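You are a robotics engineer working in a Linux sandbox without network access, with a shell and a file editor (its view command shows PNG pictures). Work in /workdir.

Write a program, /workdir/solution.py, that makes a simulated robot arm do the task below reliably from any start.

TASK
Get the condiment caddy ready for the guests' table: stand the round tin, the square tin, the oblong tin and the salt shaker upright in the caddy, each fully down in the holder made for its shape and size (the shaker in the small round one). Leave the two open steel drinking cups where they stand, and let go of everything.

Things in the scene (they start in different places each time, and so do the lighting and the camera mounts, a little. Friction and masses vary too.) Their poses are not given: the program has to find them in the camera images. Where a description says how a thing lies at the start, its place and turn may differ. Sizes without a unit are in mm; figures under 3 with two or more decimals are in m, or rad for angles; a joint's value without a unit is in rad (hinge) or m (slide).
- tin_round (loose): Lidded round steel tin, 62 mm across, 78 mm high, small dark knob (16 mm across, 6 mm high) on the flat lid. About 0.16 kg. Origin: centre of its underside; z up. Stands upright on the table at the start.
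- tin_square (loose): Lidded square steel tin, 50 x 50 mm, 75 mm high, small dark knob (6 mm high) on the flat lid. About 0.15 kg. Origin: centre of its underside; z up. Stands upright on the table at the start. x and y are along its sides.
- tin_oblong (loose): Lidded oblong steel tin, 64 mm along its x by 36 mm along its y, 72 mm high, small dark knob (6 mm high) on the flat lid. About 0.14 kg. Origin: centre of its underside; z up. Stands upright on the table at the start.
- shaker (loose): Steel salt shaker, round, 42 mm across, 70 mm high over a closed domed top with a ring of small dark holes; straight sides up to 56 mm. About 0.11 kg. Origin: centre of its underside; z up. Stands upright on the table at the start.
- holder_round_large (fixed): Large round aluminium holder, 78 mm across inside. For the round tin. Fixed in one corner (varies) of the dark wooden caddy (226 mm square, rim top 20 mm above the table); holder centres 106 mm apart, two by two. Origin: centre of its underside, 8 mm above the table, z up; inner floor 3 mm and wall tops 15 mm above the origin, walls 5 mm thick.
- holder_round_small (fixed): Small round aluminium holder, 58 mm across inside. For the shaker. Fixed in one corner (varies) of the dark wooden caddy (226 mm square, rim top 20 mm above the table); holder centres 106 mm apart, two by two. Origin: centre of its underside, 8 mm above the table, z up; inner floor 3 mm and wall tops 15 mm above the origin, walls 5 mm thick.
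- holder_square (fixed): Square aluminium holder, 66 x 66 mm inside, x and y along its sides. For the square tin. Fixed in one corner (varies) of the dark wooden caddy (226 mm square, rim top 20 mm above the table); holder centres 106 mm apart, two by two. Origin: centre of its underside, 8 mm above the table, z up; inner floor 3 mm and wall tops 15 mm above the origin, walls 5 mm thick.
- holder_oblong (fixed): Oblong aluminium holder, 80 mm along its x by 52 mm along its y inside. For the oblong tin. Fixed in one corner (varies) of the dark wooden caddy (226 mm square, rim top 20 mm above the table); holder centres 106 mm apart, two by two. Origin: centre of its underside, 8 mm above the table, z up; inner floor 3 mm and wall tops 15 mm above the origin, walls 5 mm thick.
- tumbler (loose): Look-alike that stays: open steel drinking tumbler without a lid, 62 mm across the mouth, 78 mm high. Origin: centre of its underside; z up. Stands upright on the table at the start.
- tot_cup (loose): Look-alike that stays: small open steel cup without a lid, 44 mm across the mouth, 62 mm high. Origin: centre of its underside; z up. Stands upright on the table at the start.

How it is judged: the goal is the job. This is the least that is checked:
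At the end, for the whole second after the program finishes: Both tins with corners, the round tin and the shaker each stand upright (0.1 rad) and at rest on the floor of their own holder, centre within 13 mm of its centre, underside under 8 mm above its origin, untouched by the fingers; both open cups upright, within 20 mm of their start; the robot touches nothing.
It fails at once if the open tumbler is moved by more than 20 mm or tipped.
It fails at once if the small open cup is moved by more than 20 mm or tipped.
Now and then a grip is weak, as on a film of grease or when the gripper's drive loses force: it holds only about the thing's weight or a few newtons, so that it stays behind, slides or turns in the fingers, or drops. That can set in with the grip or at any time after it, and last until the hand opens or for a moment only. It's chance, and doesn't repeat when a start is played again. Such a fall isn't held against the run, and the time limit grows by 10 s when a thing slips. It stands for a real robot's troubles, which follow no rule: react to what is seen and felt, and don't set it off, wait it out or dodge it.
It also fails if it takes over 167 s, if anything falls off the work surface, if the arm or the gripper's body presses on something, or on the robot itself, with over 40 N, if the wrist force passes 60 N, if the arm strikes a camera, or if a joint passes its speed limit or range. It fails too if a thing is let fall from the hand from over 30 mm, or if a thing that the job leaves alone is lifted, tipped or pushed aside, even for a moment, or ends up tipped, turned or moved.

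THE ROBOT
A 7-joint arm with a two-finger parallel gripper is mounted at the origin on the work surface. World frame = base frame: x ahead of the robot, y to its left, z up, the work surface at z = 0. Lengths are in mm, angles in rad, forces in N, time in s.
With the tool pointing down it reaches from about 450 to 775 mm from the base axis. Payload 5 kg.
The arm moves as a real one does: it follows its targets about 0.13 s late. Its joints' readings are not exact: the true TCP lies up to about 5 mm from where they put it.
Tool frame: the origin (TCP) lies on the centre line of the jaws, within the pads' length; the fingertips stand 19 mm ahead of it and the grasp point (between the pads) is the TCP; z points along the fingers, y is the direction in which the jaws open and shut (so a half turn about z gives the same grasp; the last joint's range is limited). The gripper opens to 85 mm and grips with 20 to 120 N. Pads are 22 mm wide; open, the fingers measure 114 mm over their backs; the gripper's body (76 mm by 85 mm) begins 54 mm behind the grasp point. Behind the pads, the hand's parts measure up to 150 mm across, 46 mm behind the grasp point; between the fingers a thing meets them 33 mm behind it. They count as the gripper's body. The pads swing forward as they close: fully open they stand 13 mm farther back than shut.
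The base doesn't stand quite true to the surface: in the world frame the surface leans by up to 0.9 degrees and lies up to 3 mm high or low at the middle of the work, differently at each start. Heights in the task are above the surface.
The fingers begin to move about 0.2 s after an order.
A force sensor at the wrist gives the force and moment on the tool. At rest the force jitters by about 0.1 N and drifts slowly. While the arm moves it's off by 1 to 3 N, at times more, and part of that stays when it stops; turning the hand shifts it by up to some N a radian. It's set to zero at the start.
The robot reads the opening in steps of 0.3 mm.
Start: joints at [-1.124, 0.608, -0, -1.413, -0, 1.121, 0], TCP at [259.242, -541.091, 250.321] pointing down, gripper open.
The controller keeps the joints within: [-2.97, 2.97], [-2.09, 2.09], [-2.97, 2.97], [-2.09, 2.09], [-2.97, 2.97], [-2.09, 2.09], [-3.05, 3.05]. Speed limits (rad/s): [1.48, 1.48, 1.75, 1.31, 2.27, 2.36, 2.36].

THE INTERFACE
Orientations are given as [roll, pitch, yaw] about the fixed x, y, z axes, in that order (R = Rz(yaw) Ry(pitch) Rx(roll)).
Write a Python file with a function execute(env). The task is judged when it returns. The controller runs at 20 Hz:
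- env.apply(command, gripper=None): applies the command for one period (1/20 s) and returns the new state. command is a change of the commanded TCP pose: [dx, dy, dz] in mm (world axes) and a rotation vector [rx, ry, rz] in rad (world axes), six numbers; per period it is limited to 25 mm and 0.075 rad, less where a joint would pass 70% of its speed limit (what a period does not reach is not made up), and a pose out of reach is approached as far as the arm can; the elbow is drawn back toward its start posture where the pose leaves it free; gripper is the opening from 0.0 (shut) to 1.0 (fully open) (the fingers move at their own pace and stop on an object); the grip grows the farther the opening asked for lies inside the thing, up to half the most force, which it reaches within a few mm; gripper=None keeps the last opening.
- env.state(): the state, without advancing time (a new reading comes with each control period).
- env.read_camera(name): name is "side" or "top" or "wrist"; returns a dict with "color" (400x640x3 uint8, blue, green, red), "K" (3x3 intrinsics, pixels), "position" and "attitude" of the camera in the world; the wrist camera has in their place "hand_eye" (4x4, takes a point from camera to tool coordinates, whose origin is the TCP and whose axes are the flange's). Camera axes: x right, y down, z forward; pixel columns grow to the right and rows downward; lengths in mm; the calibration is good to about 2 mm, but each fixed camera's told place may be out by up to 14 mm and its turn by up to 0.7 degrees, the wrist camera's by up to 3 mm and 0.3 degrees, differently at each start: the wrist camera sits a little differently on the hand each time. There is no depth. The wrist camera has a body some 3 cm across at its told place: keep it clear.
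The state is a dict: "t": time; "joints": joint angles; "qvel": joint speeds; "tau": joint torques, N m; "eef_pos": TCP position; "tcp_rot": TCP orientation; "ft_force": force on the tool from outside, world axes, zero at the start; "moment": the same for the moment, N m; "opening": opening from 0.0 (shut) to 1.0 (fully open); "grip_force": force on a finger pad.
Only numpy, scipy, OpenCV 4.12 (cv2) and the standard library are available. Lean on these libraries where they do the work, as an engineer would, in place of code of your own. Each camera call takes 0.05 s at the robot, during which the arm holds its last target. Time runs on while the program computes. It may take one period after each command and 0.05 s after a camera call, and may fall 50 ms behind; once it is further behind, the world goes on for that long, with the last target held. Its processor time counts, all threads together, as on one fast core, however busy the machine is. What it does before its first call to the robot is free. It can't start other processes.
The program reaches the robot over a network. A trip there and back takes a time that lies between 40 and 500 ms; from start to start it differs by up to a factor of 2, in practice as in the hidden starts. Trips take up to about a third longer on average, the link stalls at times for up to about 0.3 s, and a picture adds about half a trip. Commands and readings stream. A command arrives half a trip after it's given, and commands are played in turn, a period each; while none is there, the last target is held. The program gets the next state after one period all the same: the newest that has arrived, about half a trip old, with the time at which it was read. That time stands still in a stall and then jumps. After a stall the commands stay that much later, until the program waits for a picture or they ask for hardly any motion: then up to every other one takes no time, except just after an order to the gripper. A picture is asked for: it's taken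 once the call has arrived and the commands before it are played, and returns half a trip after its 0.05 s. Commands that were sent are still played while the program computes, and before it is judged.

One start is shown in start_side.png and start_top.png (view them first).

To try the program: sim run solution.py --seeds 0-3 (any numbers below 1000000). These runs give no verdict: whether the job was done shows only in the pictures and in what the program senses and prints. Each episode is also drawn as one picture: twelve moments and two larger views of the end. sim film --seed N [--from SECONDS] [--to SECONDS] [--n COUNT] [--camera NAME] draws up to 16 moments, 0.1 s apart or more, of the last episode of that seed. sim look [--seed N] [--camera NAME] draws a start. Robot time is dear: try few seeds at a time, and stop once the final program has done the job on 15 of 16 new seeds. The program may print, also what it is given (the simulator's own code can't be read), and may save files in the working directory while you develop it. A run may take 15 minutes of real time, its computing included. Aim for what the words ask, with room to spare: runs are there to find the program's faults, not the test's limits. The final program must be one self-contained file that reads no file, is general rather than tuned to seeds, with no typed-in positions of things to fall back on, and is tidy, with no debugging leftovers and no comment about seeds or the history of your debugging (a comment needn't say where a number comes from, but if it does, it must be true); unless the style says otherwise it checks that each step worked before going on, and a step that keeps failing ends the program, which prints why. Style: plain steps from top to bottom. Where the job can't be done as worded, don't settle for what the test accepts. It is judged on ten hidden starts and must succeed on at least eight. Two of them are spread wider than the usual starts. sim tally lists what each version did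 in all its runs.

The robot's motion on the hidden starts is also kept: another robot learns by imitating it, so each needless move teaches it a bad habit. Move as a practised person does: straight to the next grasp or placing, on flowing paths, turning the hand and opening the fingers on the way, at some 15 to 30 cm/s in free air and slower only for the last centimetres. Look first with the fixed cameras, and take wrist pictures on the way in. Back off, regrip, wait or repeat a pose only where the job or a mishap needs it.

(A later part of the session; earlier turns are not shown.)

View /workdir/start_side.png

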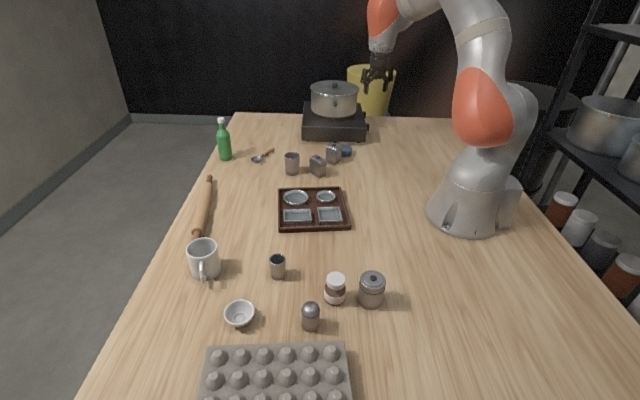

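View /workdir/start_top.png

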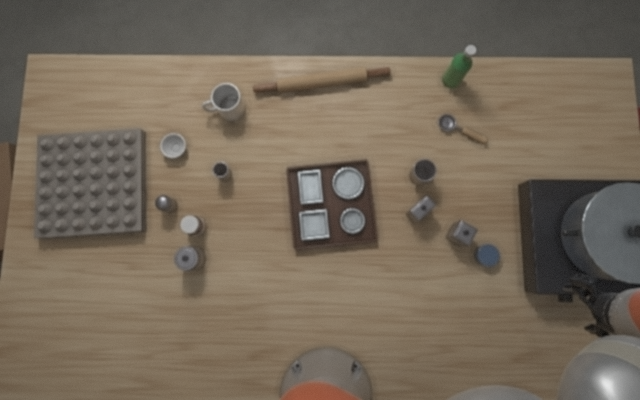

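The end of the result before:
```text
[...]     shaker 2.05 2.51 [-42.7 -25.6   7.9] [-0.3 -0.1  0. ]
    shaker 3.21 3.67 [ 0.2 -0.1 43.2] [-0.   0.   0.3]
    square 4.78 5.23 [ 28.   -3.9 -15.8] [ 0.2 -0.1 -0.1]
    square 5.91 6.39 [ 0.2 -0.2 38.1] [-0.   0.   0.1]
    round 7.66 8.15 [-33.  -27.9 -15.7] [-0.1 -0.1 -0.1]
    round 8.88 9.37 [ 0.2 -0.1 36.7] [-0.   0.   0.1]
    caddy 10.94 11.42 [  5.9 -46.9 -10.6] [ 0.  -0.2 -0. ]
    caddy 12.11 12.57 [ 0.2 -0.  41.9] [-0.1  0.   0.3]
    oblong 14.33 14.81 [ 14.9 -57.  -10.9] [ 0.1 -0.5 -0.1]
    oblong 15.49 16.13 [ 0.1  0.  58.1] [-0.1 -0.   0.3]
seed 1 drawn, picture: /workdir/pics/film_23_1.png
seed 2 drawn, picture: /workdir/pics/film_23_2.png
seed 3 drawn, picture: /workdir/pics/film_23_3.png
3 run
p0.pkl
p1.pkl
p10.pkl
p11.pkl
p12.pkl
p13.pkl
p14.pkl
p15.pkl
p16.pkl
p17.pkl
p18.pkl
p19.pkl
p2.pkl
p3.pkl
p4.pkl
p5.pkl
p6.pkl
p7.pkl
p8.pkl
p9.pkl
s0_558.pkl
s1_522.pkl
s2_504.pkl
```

```bash
cd /workdir; python3 -c "
import cv2,numpy as np,pickle,glob
for k,f in enumerate(sorted(glob.glob('data/s*'))):
  d=pickle.load(open(f,'rb')); I=[p[1]['color'] for p in d['pics']]
  cv2.imwrite(f'm{k+1}.png',np.vstack([np.hstack(I[i:i+2]) for i in range(0,10,2)]))
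"
```

View /workdir/m1.png

View /workdir/m2.png

View /workdir/m3.png

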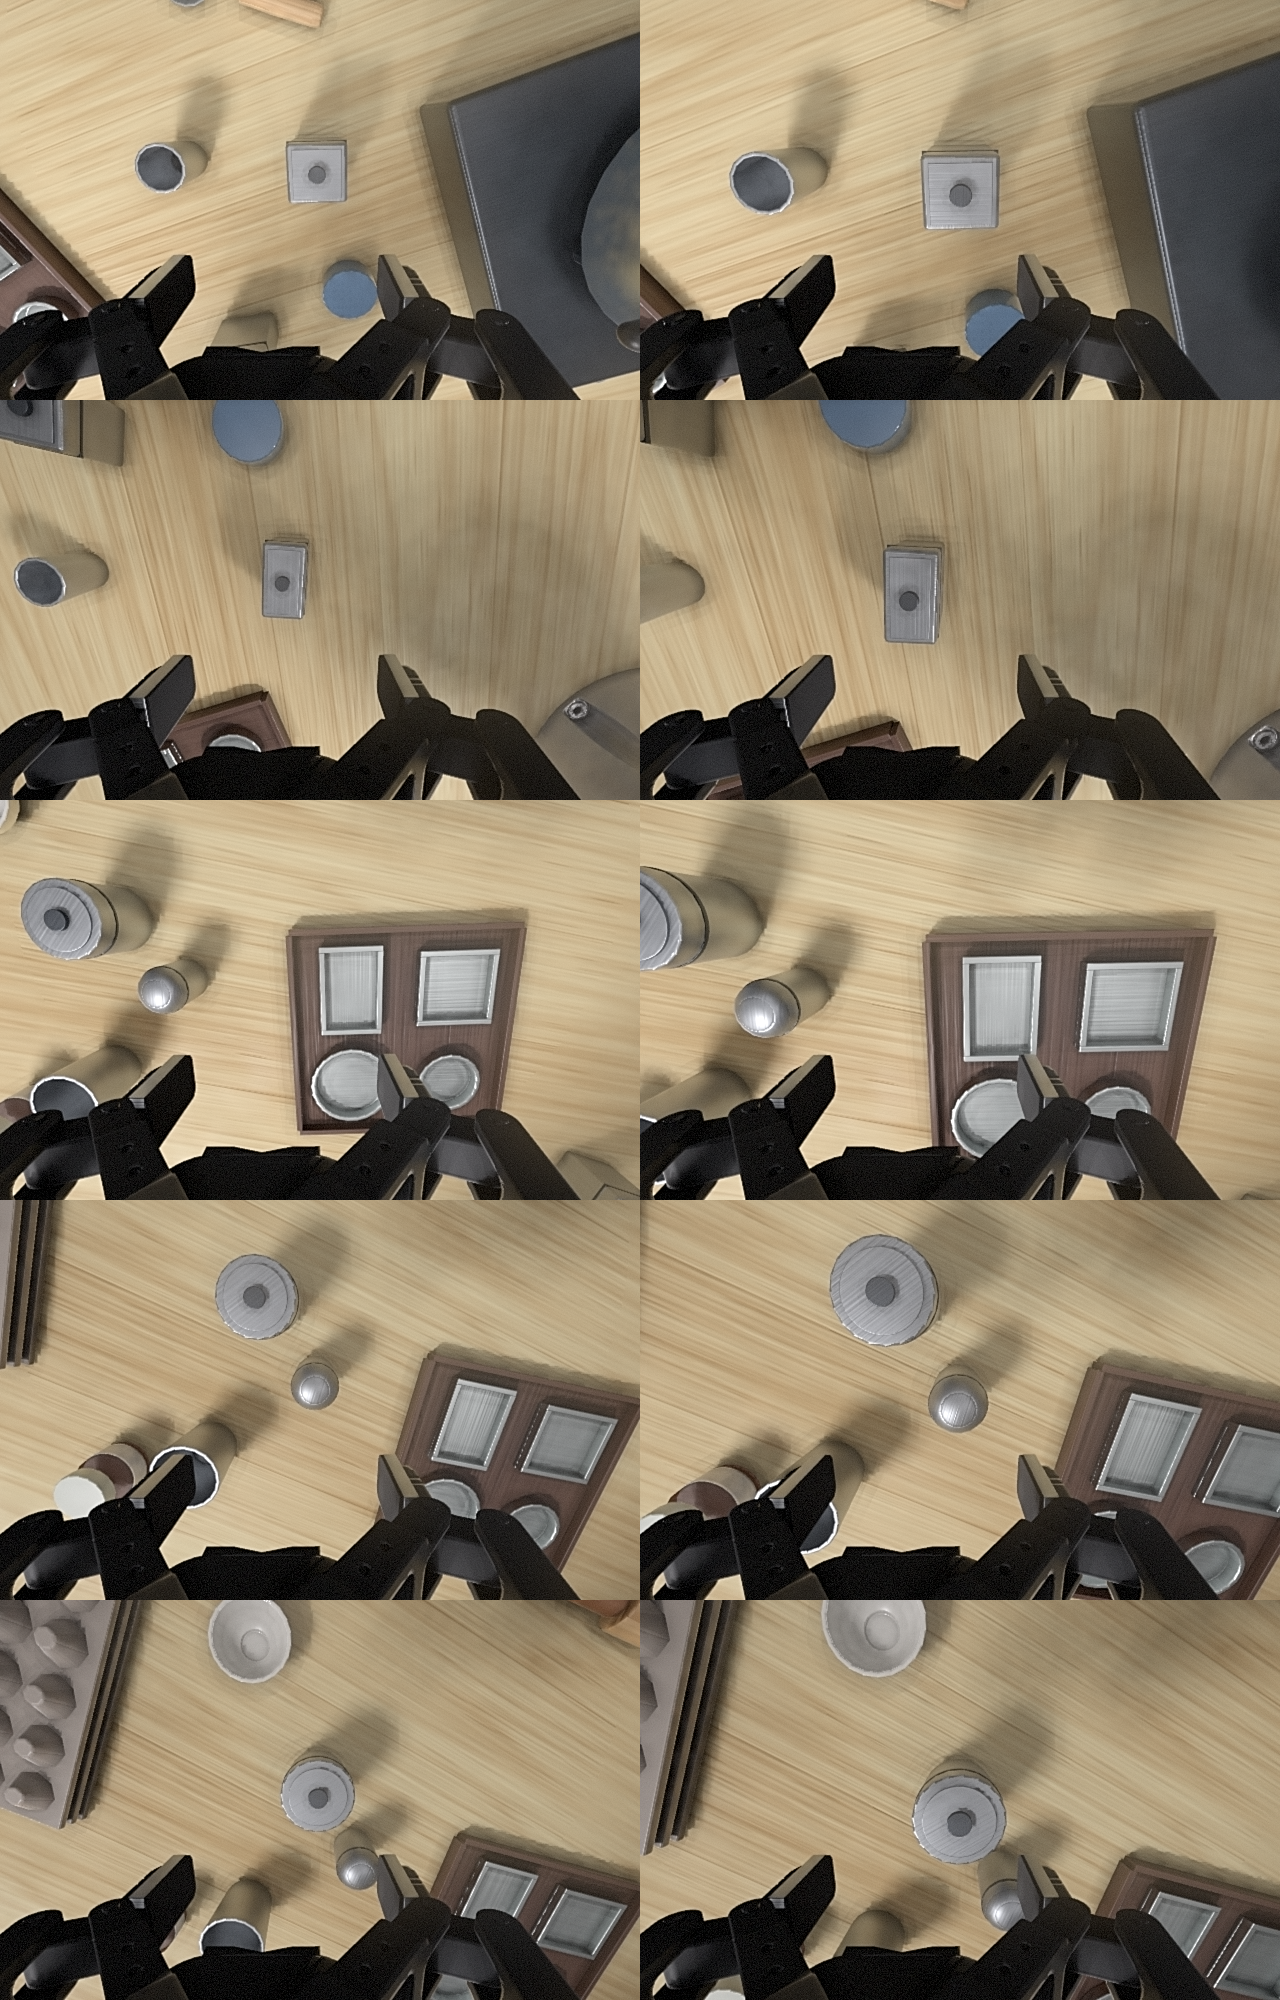

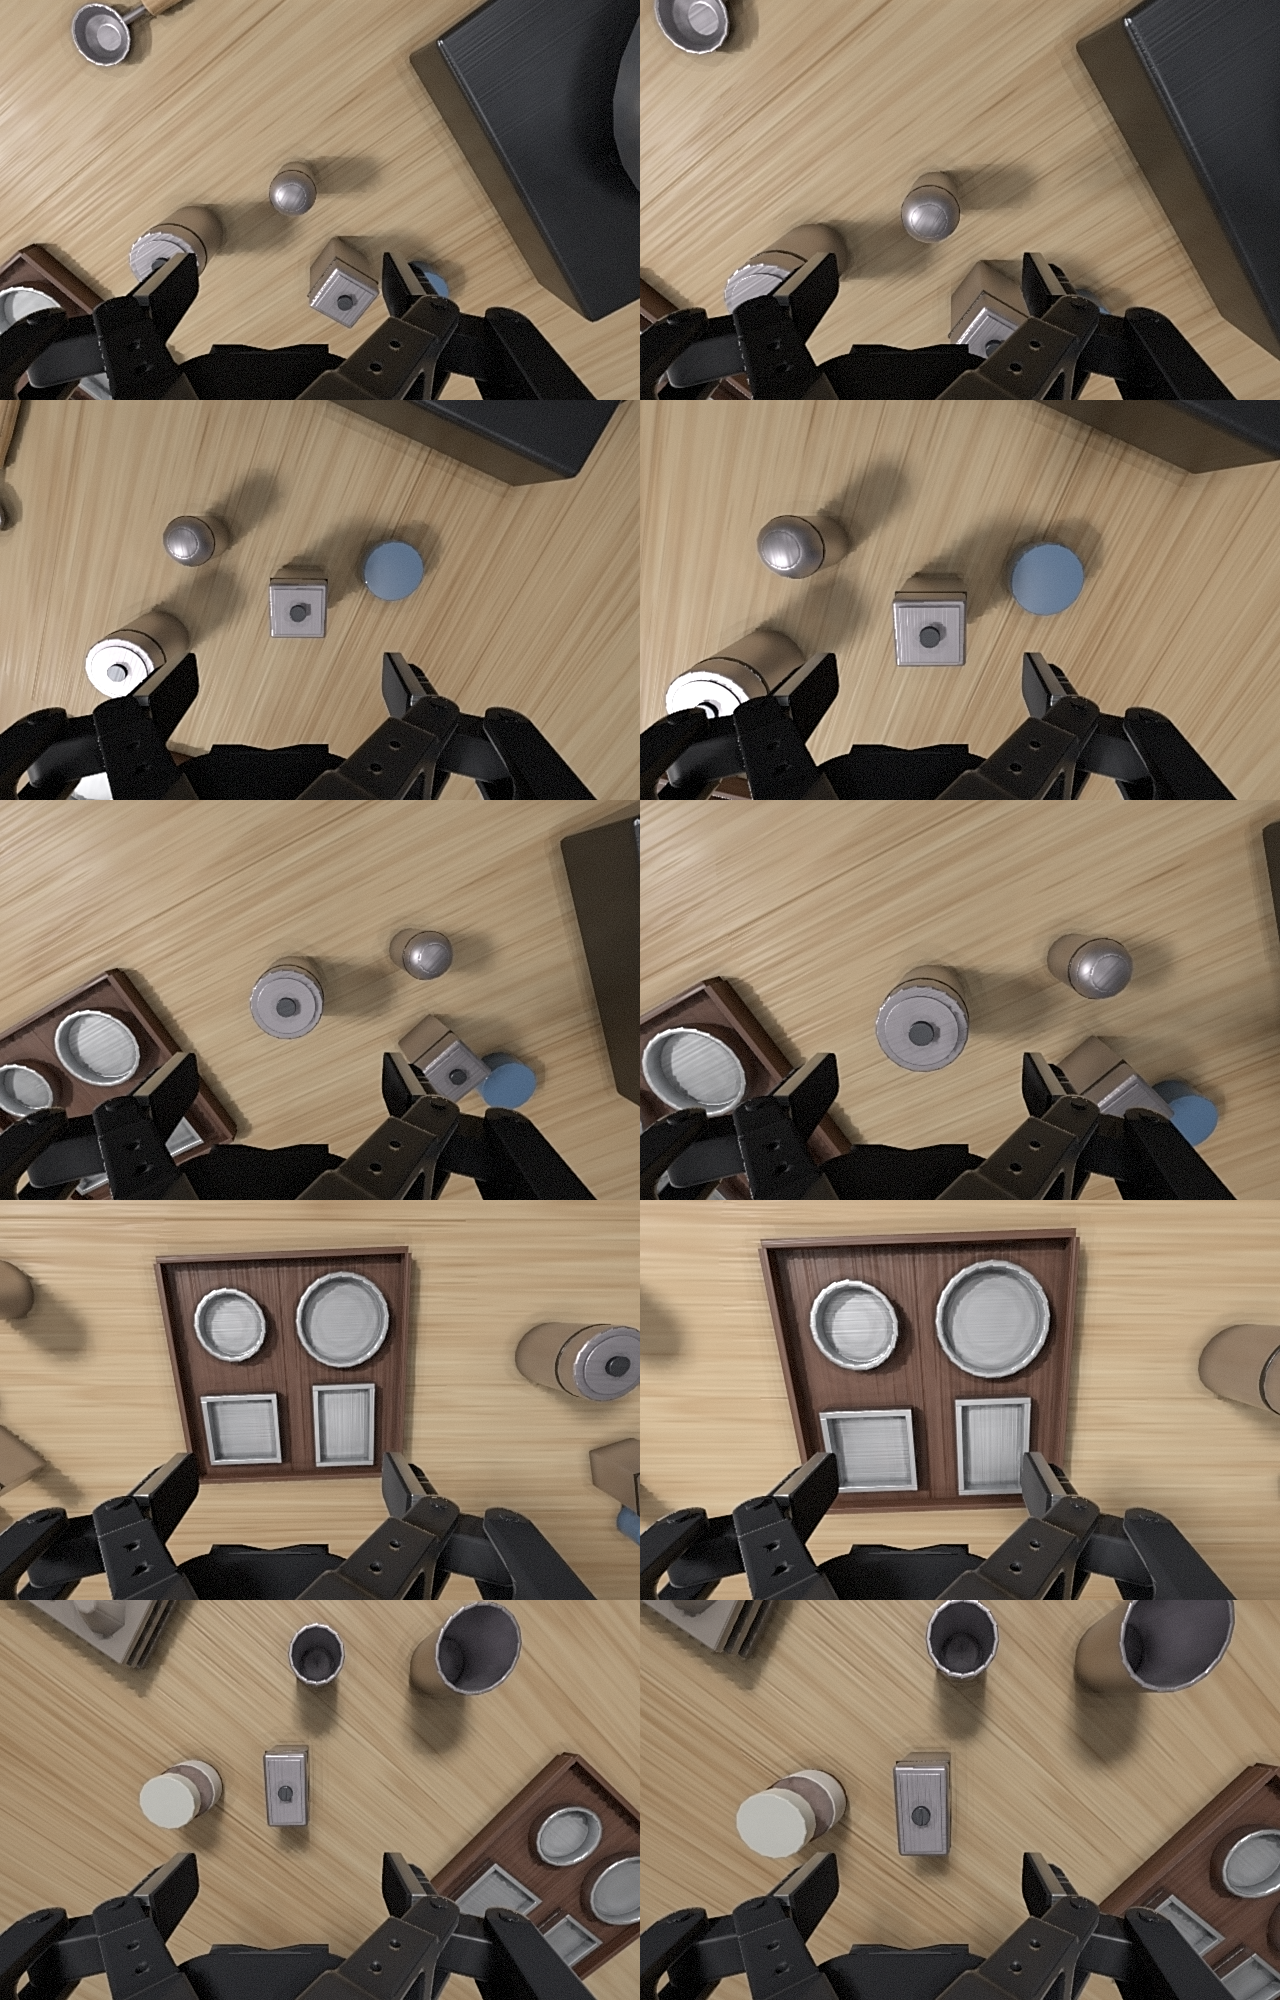

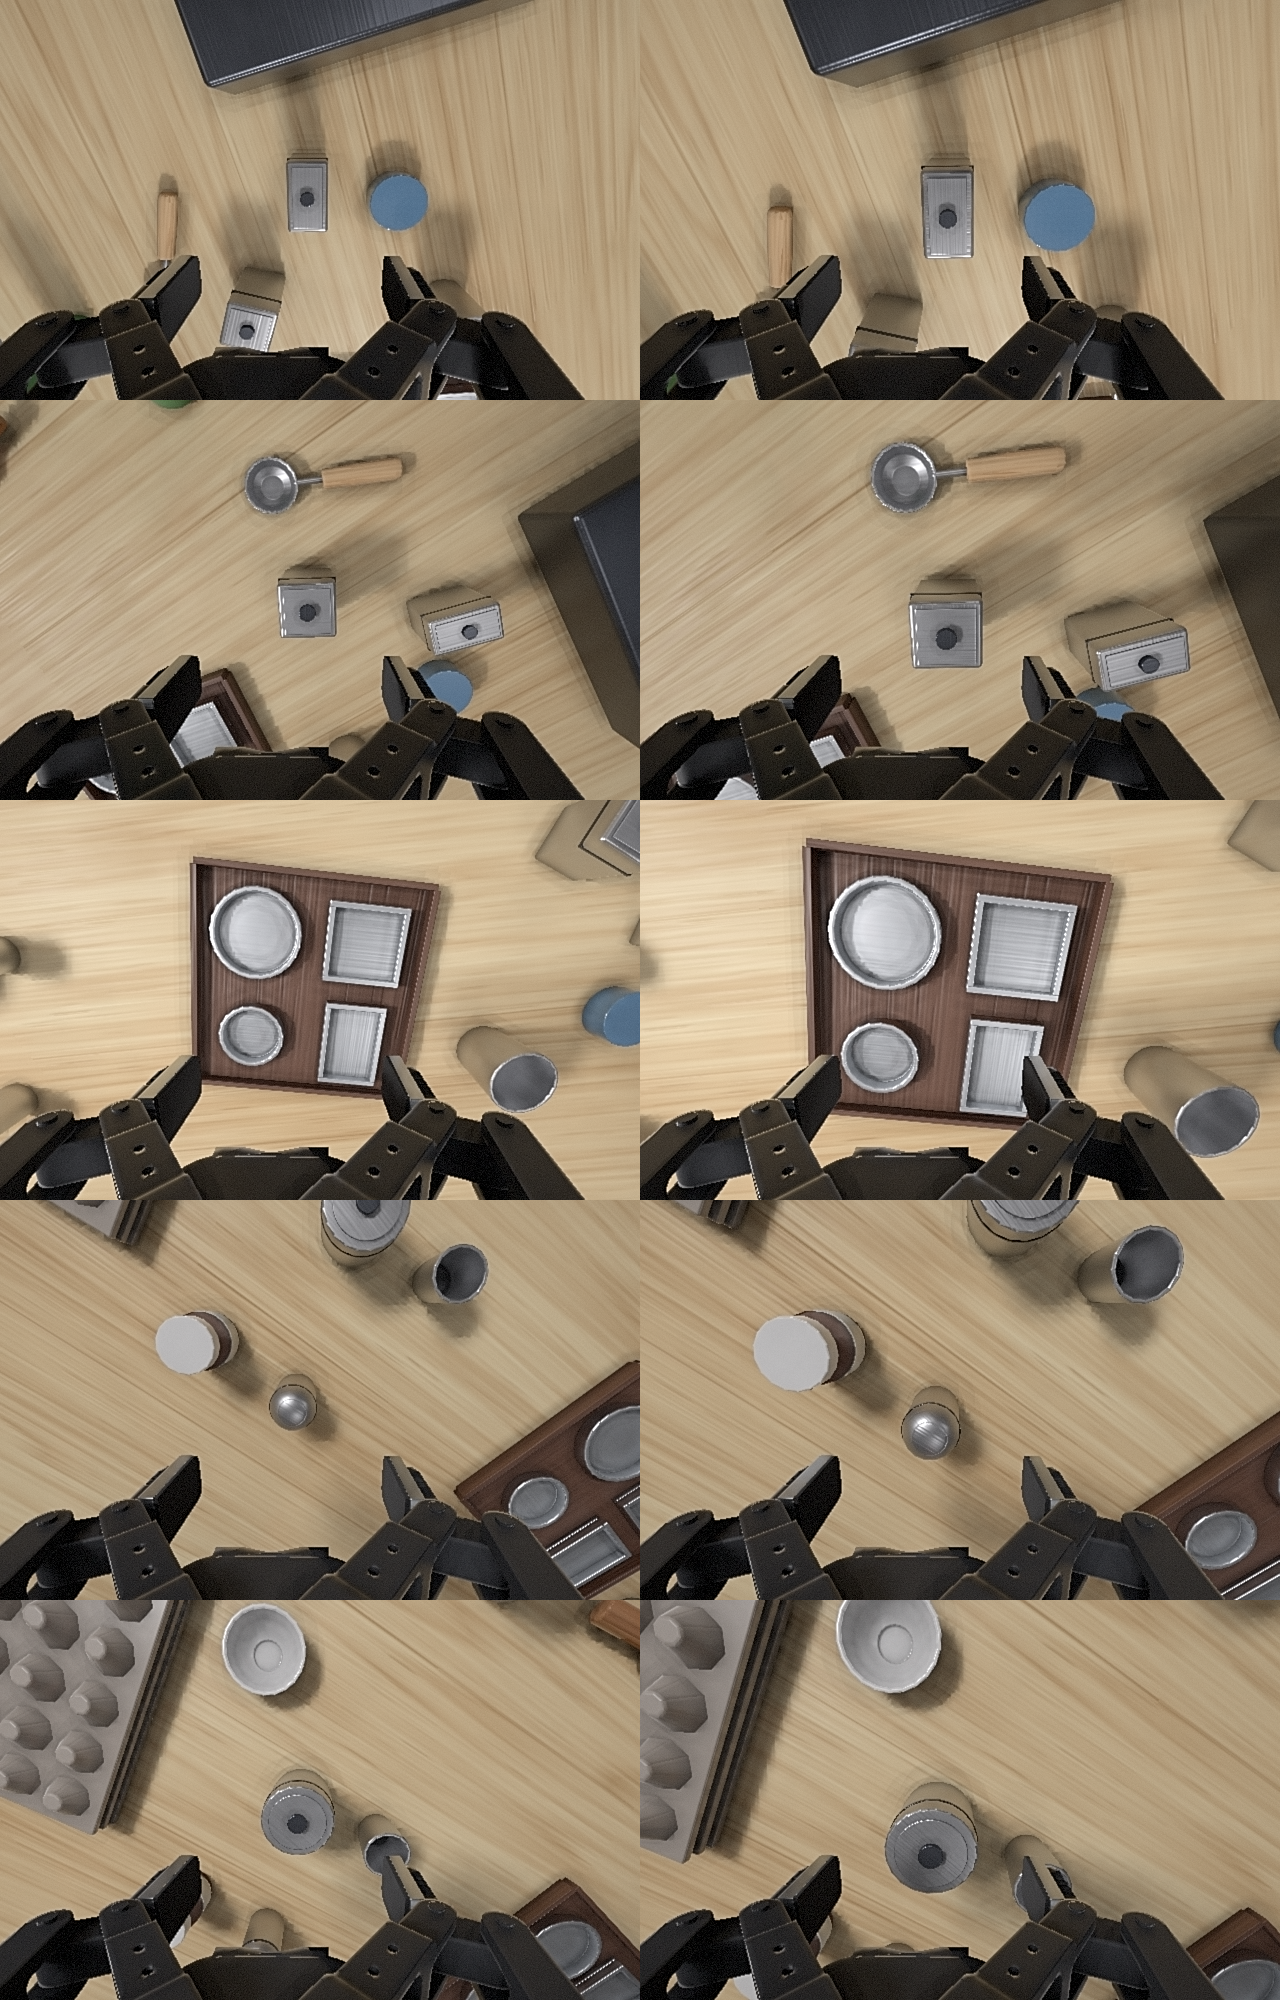

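```bash
cd /workdir; python3 -c "
import cv2,numpy as np,pickle,glob
R=[]
for k,f in enumerate(sorted(glob.glob('data/s*'))):
  d=pickle.load(open(f,'rb')); A=[];B=[]
  for p in d['pics'][1::2]:
    c=p[1]['color']; f=cv2.GaussianBlur(c.astype(np.float32),(0,0),1)+6; g=np.log(f[...,0]/f[...,2]); w=np.median(g[:250]); g=(g-w)/-w; print(round(w,2),end=' ')
    A.append(cv2.resize(c[130:310,220:400],None,fx=2,fy=2,interpolation=cv2.INTER_CUBIC))
    B.append(cv2.applyColorMap(cv2.resize(np.clip((g[130:310,220:400]+.3)*140,0,255).astype(np.uint8),None,fx=2,fy=2),cv2.COLORMAP_JET))
  R+=[np.hstack(A),np.hstack(B)]
cv2.imwrite('m1.png',np.vstack(R))
"
```

View /workdir/m1.png

```text
-0.31 -0.34 -0.31 -0.33 -0.33 -0.32 -0.35 -0.34 -0.33 -0.35 -0.34 -0.32 -0.31 -0.34 -0.33
```

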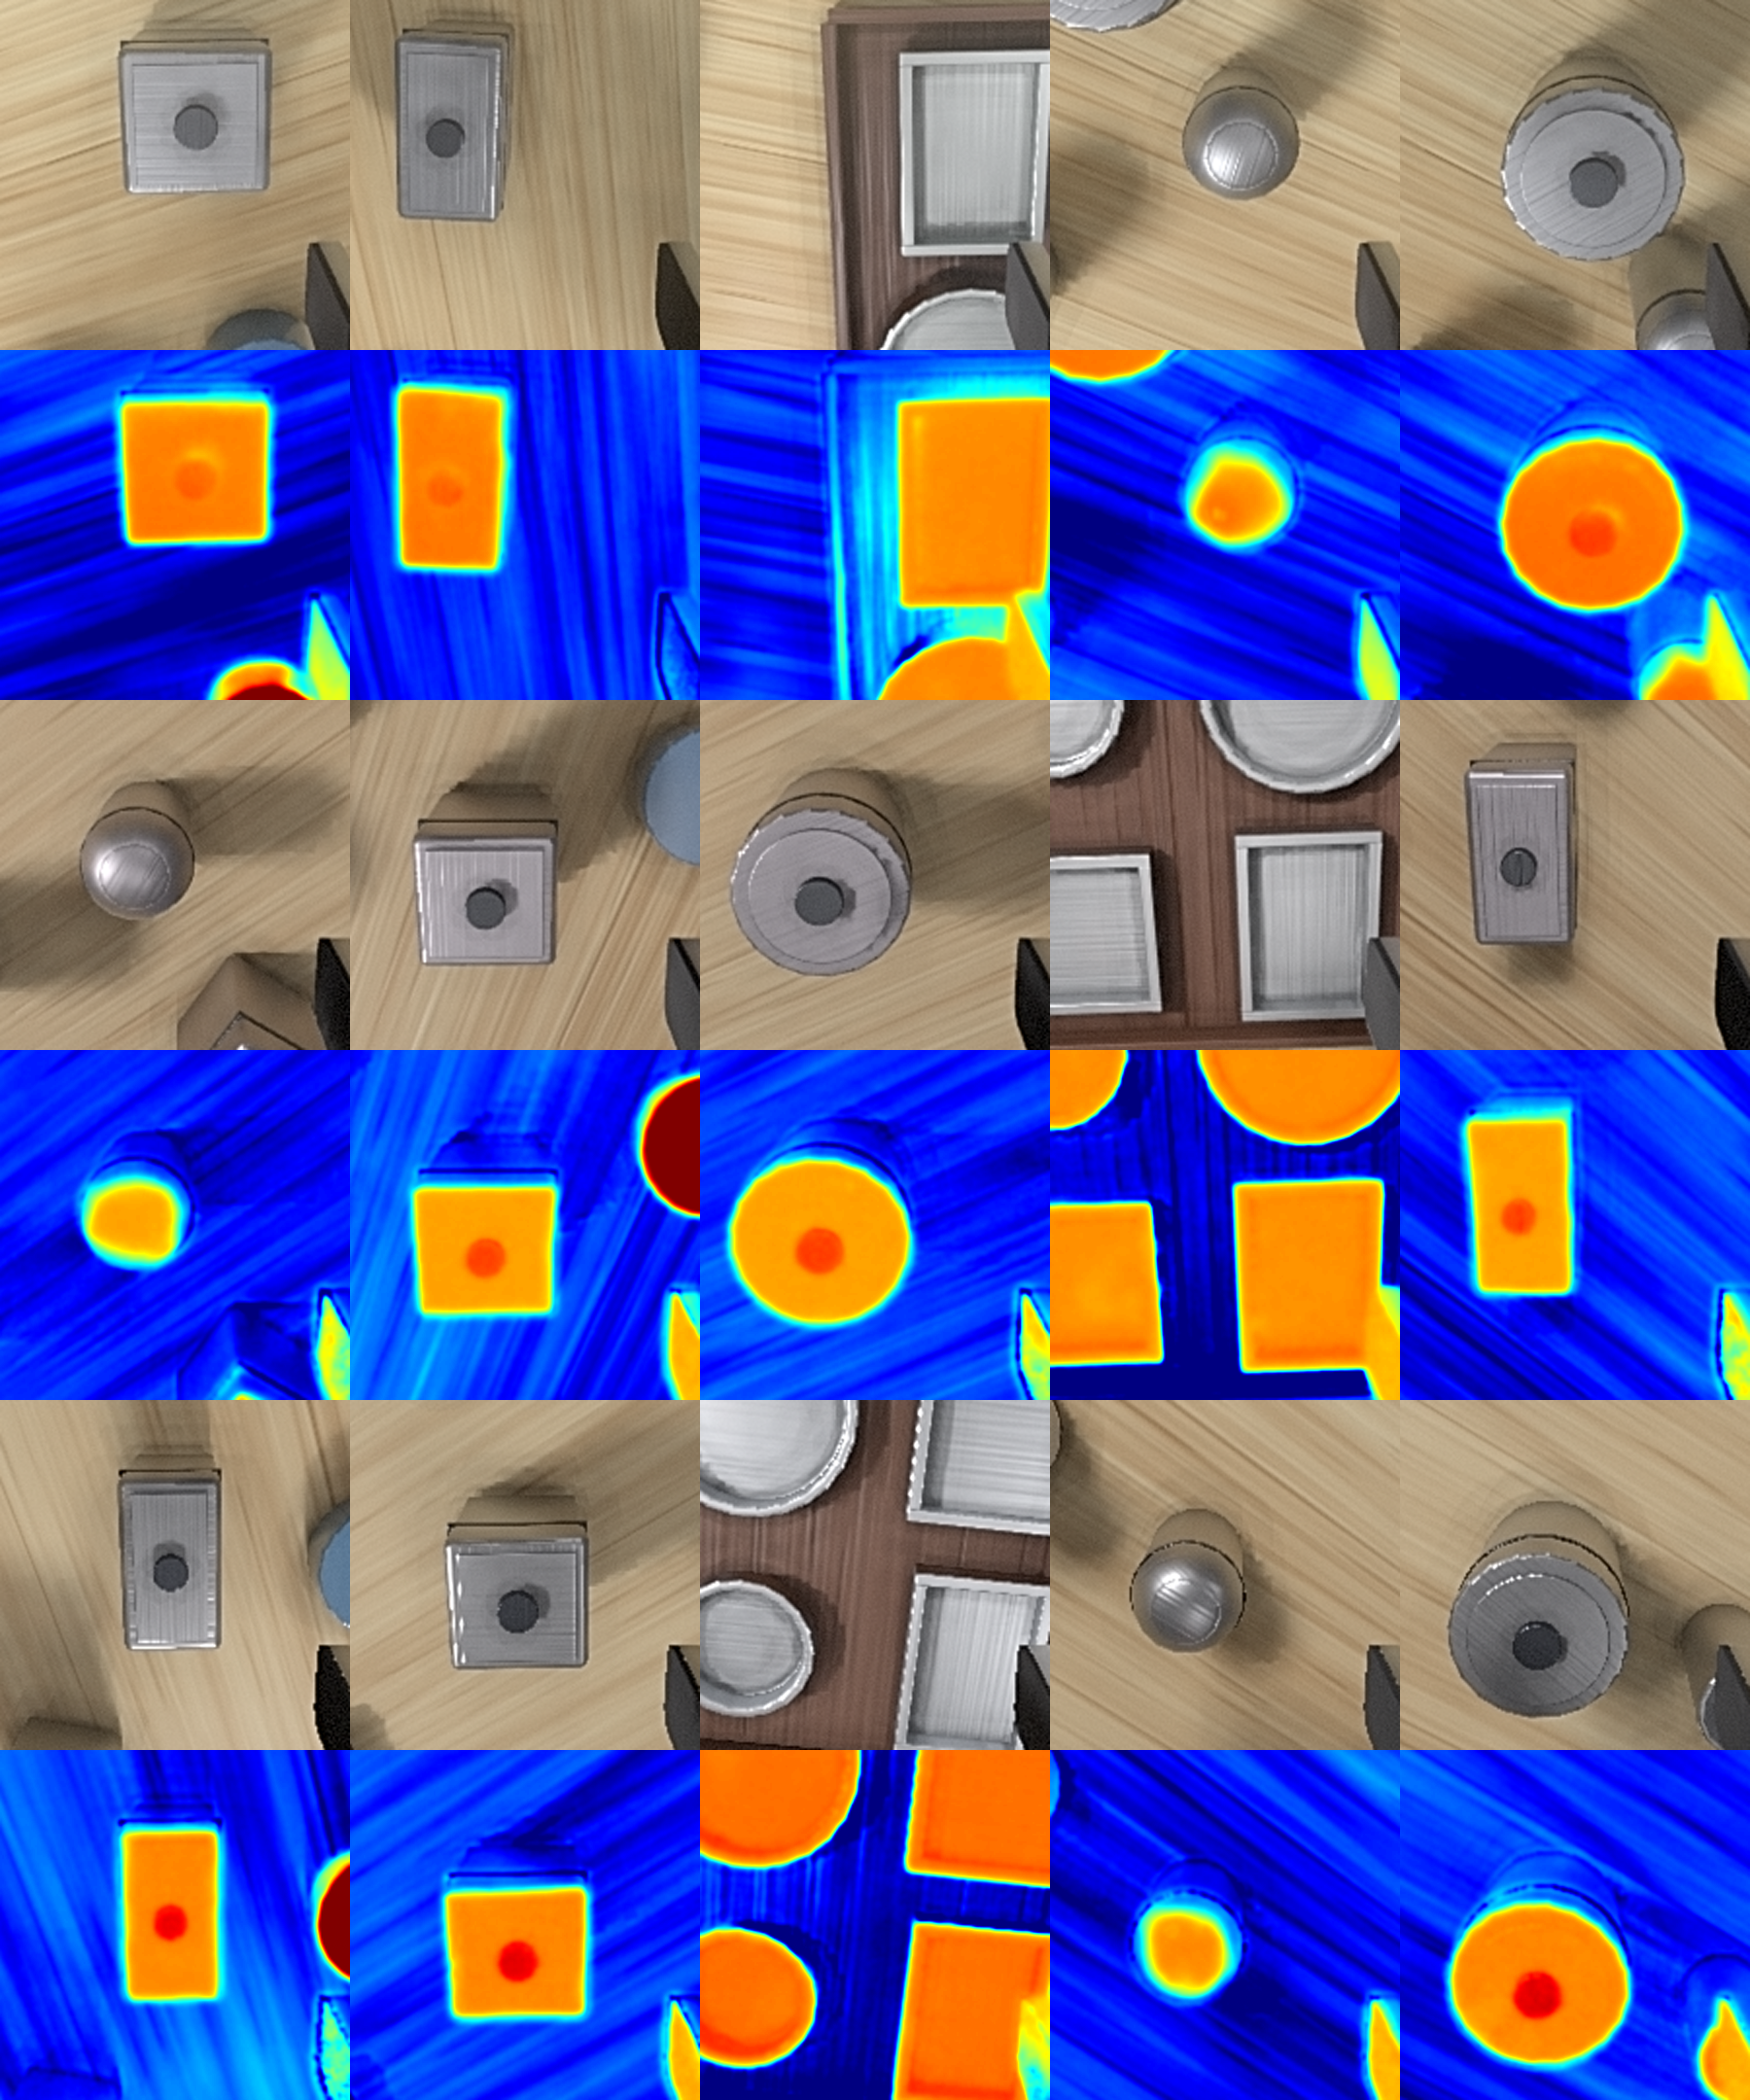

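```bash
cd /workdir; cat > dev/vis.py <<'E'
from dataclasses import dataclass

import cv2
import numpy as np
from scipy import ndimage
from scipy.optimize import least_squares, linear_sum_assignment
from scipy.spatial.transform import Rotation

cv2.setNumThreads(1)

@dataclass(frozen=True)
class Item:
    name: str
    size: tuple
    height: float
    is_round: bool
    period: float
    grip_z: float

ROUND = Item("round tin", (62, 62), 78, True, 0.0, 59)
SQUARE = Item("square tin", (50, 50), 75, False, np.pi / 2, 56)
OBLONG = Item("oblong tin", (64, 36), 72, False, np.pi, 53)
SHAKER = Item("shaker", (42, 42), 70, True, 0.0, 46)
ITEMS = (ROUND, SQUARE, OBLONG, SHAKER)

def turn(yaw):
    c, s = np.cos(yaw), np.sin(yaw)
    return np.array([[c, -s, 0], [s, c, 0], [0, 0, 1]])

class View:
    def __init__(self, shot, state=None):
        self.K = shot["K"]
        if state is None:
            self.R = Rotation.from_euler("xyz", shot["attitude"]).as_matrix()
            self.origin = np.asarray(shot["position"])
        else:
            tool = Rotation.from_euler("xyz", state["tcp_rot"]).as_matrix()
            self.R = tool @ shot["hand_eye"][:3, :3]
            self.origin = state["eef_pos"] + tool @ shot["hand_eye"][:3, 3]
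        colour = cv2.GaussianBlur(shot["color"].astype(np.float32), (0, 0), 0.7) + 5
        ratio = np.log(colour[..., 0] / colour[..., 2])
        self.grey = 1 + ratio / 0.31
        self.light = np.log(colour.mean(2))

    def project(self, points):
        q = (points - self.origin) @ (self.R @ self.K.T)
        return q[..., :2] / q[..., 2:]

    def sample(self, image, points):
        uv = self.project(points).astype(np.float32)
        flat = uv.reshape(-1, uv.shape[-2], 2)
        return cv2.remap(image, flat, None, cv2.INTER_LINEAR, borderValue=np.nan).reshape(uv.shape[:-1])

def outline(size, is_round, z, count=48):
    a, b = np.array(size) / 2
    if is_round:
        t = np.arange(count) * 2 * np.pi / count
        normals = np.c_[np.cos(t), np.sin(t), 0 * t]
        return normals * a + [0, 0, z], normals
    s = np.linspace(-0.8, 0.8, count // 4)
    side = np.c_[s * 0 + 1, s, s * 0]
    points = np.vstack([side @ turn(k * np.pi / 2).T for k in range(4)]) * [a, b, 1] + [0, 0, z]
    normals = np.repeat([turn(k * np.pi / 2)[:, 0] for k in range(4)], len(s), axis=0)
    return points, normals

def placed(pose, points):
    return points @ turn(pose[3]).T + pose[:3]

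def search(view, model, pose, reach, yaws=(0,)):
    points, normals = model
    steps = np.arange(-reach, reach + 1, 2.5)
    shifts = np.stack(np.meshgrid(steps, steps, [0]), -1).reshape(-1, 3)
    best = (-np.inf, pose)
    for yaw in yaws:
        trial = pose + [0, 0, 0, yaw]
        inside, outside = (np.clip(view.sample(view.grey, placed(trial, points + d * normals) + shifts[:, None]), 0, 1) for d in (-3, 3))
        score = np.nan_to_num(inside - outside).mean(1)
        if score.max() > best[0]:
            best = (score.max(), trial + np.r_[shifts[score.argmax()], 0])
    return best[1]

def refine(view, model, pose, prior, spread, sharp=0., reaches=(4,2.5)):
    points, normals = model
    for reach in reaches:
        offsets = np.linspace(-reach, reach, 33)
        rays = placed(pose, points[:, None] + offsets[:, None] * normals[:, None])
        d=offsets[1]-offsets[0]
        fall = -np.gradient(view.sample(view.grey, rays), d, axis=1)
        if sharp: fall=fall*(1-sharp)+sharp*abs(np.gradient(view.sample(view.light, rays), d, axis=1))
        fall = np.nan_to_num(fall)
        peak = fall.argmax(1); rows=np.arange(len(peak))
        good = (fall[rows, peak] > 0.1) & (peak > 0) & (peak < 32)
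        seen = view.project(rays[rows, peak])[good]
        across = view.project(placed(pose, points + normals))[good]
        base = view.project(placed(pose, points))[good]
        along = view.project(placed(pose, points + np.cross([0, 0, 1], normals)))[good] - base
        across = along[:, ::-1] * [1, -1] / np.linalg.norm(along, axis=1, keepdims=True)
        def misfit(p):
            return np.r_[((view.project(placed(p, points[good])) - seen) * across).sum(1), (p - prior) / spread]
        fit = least_squares(misfit, pose, loss="soft_l1", f_scale=.7,x_scale=[1, 1, 3, 0.02], max_nfev=10)
        pose = fit.x
    return pose, (abs(fit.fun[:-4]) < 1.5).sum() / len(points), np.std(fit.fun[:-4])
E
cat > dev/t1.py <<'E'
import sys,pickle,glob,time; sys.path.insert(0,'dev')
from vis import *
np.set_printoptions(precision=2,suppress=True)
N=dict(round=ROUND,square=SQUARE,oblong=OBLONG,shaker=SHAKER)
for f in sorted(glob.glob('data/s*')):
    d=pickle.load(open(f,'rb')); print(f)
    for tag,c,s,cmd in d['pics']:
        if tag=='caddy': continue
        t=time.time(); it=N[tag]; v=View(c,s); p0=np.r_[cmd[:2],0,cmd[3]]
        m=outline(it.size,it.is_round,it.height-2) if tag!='shaker' else outline((31,31),True,66)
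        p=search(v,m,p0,35); out=[]
        for sh in (0,.5,1):
            if tag=='shaker' and sh: m=outline((42,42),True,54)
            q,a,b=refine(v,m,p,p0,np.array([30,30,10 if (sh or tag!='shaker') else .01,.3]),sh); out.append(f'{q-p0} {a:.2f} {b:.2f}')
        print(tag,*out,'%.3f'%(time.time()-t),sep=' | ')
E
python3 dev/t1.py
```

```text
data/s0_558.pkl
square | [ 14.75 -18.75  -6.41   0.02] 0.77 1.11 | [ 13.09 -17.93 -14.81   0.03] 0.85 0.84 | [ 13.88 -17.65 -11.55   0.04] 0.73 1.15 | 0.029
square | [ 11.37 -19.94  -8.4    0.01] 0.83 1.75 | [ 13.41 -20.62  -5.92   0.03] 0.60 1.57 | [ 14.52 -21.02  -1.79   0.05] 0.67 1.47 | 0.026
oblong | [ 13.81 -17.11   0.39  -0.06] 0.88 0.98 | [ 16.   -13.59 -11.5   -0.07] 0.83 0.91 | [ 16.22 -13.5   -7.32  -0.08] 0.92 0.77 | 0.024
oblong | [ 14.41 -18.6    0.61  -0.04] 0.90 0.98 | [ 15.34 -18.    -2.02  -0.02] 0.54 1.61 | [ 18.09 -14.44  -8.24  -0.06] 0.94 0.74 | 0.024
shaker | [ 9.04 -7.7   0.    0.  ] 0.56 1.08 | [ 9.52 -7.46 -5.4  -0.07] 0.79 0.79 | [12.82 -6.15 11.8  -0.  ] 1.00 0.46 | 0.027
shaker | [11.54 -9.21  0.    0.  ] 0.52 1.58 | [11.03 -9.5  -3.1   0.03] 0.88 0.96 | [13.75 -8.39  6.89  0.  ] 0.96 0.45 | 0.029
round | [ 9.49 -9.56  1.57  0.  ] 0.88 0.93 | [ 8.86 -9.88 -0.59  0.  ] 0.88 1.00 | [ 9.35 -9.73  1.42 -0.01] 0.73 1.17 | 0.023
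round | [  9.06 -10.89   0.12   0.  ] 0.67 1.37 | [  9.07 -11.08  -0.5   -0.  ] 0.65 1.52 | [  9.94 -10.5    1.26  -0.01] 0.67 1.46 | 0.024
data/s1_522.pkl
shaker | [ 4.59  8.04  0.   -0.  ] 0.46 0.90 | [ 4.69  8.74 -2.45 -0.01] 0.90 0.51 | [ 6.41  6.46  6.89 -0.  ] 0.90 0.55 | 0.028
shaker | [ 3.89  6.59  0.   -0.  ] 0.21 1.15 | [2.93 6.16 0.02 0.  ] 0.81 0.97 | [ 4.53  4.2   6.08 -0.  ] 0.96 0.70 | 0.030
square | [ -0.84  16.29 -13.9   -0.  ] 0.94 0.68 | [ -1.03  17.14 -15.98  -0.01] 0.98 0.60 | [ -1.27  18.38 -17.8   -0.  ] 0.96 0.64 | 0.026
square | [ 3.03  8.89 -6.33 -0.03] 0.48 1.70 | [  3.31  10.29 -12.24  -0.01] 0.69 2.10 | [ 2.28  7.79 -3.25  0.02] 0.50 1.98 | 0.029
round | [ 2.61 12.52  1.23  0.01] 0.96 0.94 | [ 2.81 12.88  1.29  0.01] 0.85 0.96 | [-0.26 15.27 -3.68  0.05] 0.79 0.85 | 0.030
round | [2.13 9.66 0.45 0.  ] 0.73 1.29 | [ 2.12  9.82  0.01 -0.  ] 0.62 1.39 | [2.84 9.24 3.94 0.01] 0.69 1.75 | 0.031
oblong | [-5.08 13.1  -5.01  0.01] 0.88 0.83 | [ -7.03  12.94 -11.7    0.01] 0.92 0.89 | [ -8.37  13.64 -13.22   0.01] 0.85 0.79 | 0.025
oblong | [-4.12 10.26 -6.84  0.01] 0.94 0.81 | [ -6.15   9.72 -12.6   -0.  ] 0.81 1.12 | [ -6.77  10.6  -11.85   0.01] 0.79 1.14 | 0.025
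data/s2_504.pkl
oblong | [-3.76  0.51 -3.65  0.02] 0.69 1.43 | [-3.41  0.09 -2.55  0.02] 0.75 1.51 | [-4.53  0.55 -5.69  0.  ] 0.96 0.65 | 0.027
oblong | [-8.03 -1.31 -2.89 -0.  ] 0.50 1.76 | [-6.27 -1.17 -5.62 -0.02] 0.60 1.87 | [-7.41 -1.45 -3.83  0.01] 0.92 0.87 | 0.024
square | [-10.57   2.07  -4.26   0.02] 0.79 1.16 | [-13.39   4.16 -11.42   0.04] 0.71 1.36 | [-11.04   1.52  -1.91   0.05] 0.56 1.55 | 0.023
square | [-10.07   0.4   -7.31   0.02] 0.67 1.75 | [-10.45   0.71 -10.08   0.02] 0.73 1.91 | [-10.08  -0.11  -8.02   0.03] 0.52 2.24 | 0.024
shaker | [-16.14   0.3    0.    -0.  ] 0.65 0.92 | [-16.98  -0.83  -1.4    0.01] 0.85 0.44 | [-13.76   0.92  10.24  -0.  ] 0.94 0.61 | 0.027
shaker | [-13.91  -1.72   0.    -0.  ] 0.69 1.16 | [-14.82  -2.88   1.37   0.  ] 0.85 0.74 | [-13.2   -1.74   6.37  -0.  ] 0.83 1.02 | 0.026
round | [-14.46  -5.57   6.32   0.  ] 0.94 0.88 | [-14.88  -5.41   6.48   0.01] 0.73 1.24 | [-12.7   -4.16  12.6    0.02] 0.71 1.19 | 0.030
round | [-20.61  -7.39  -2.28  -0.01] 0.79 1.07 | [-21.14  -7.17  -1.9    0.02] 0.90 1.11 | [-20.27  -6.66   0.28   0.  ] 0.73 1.25 | 0.023
```

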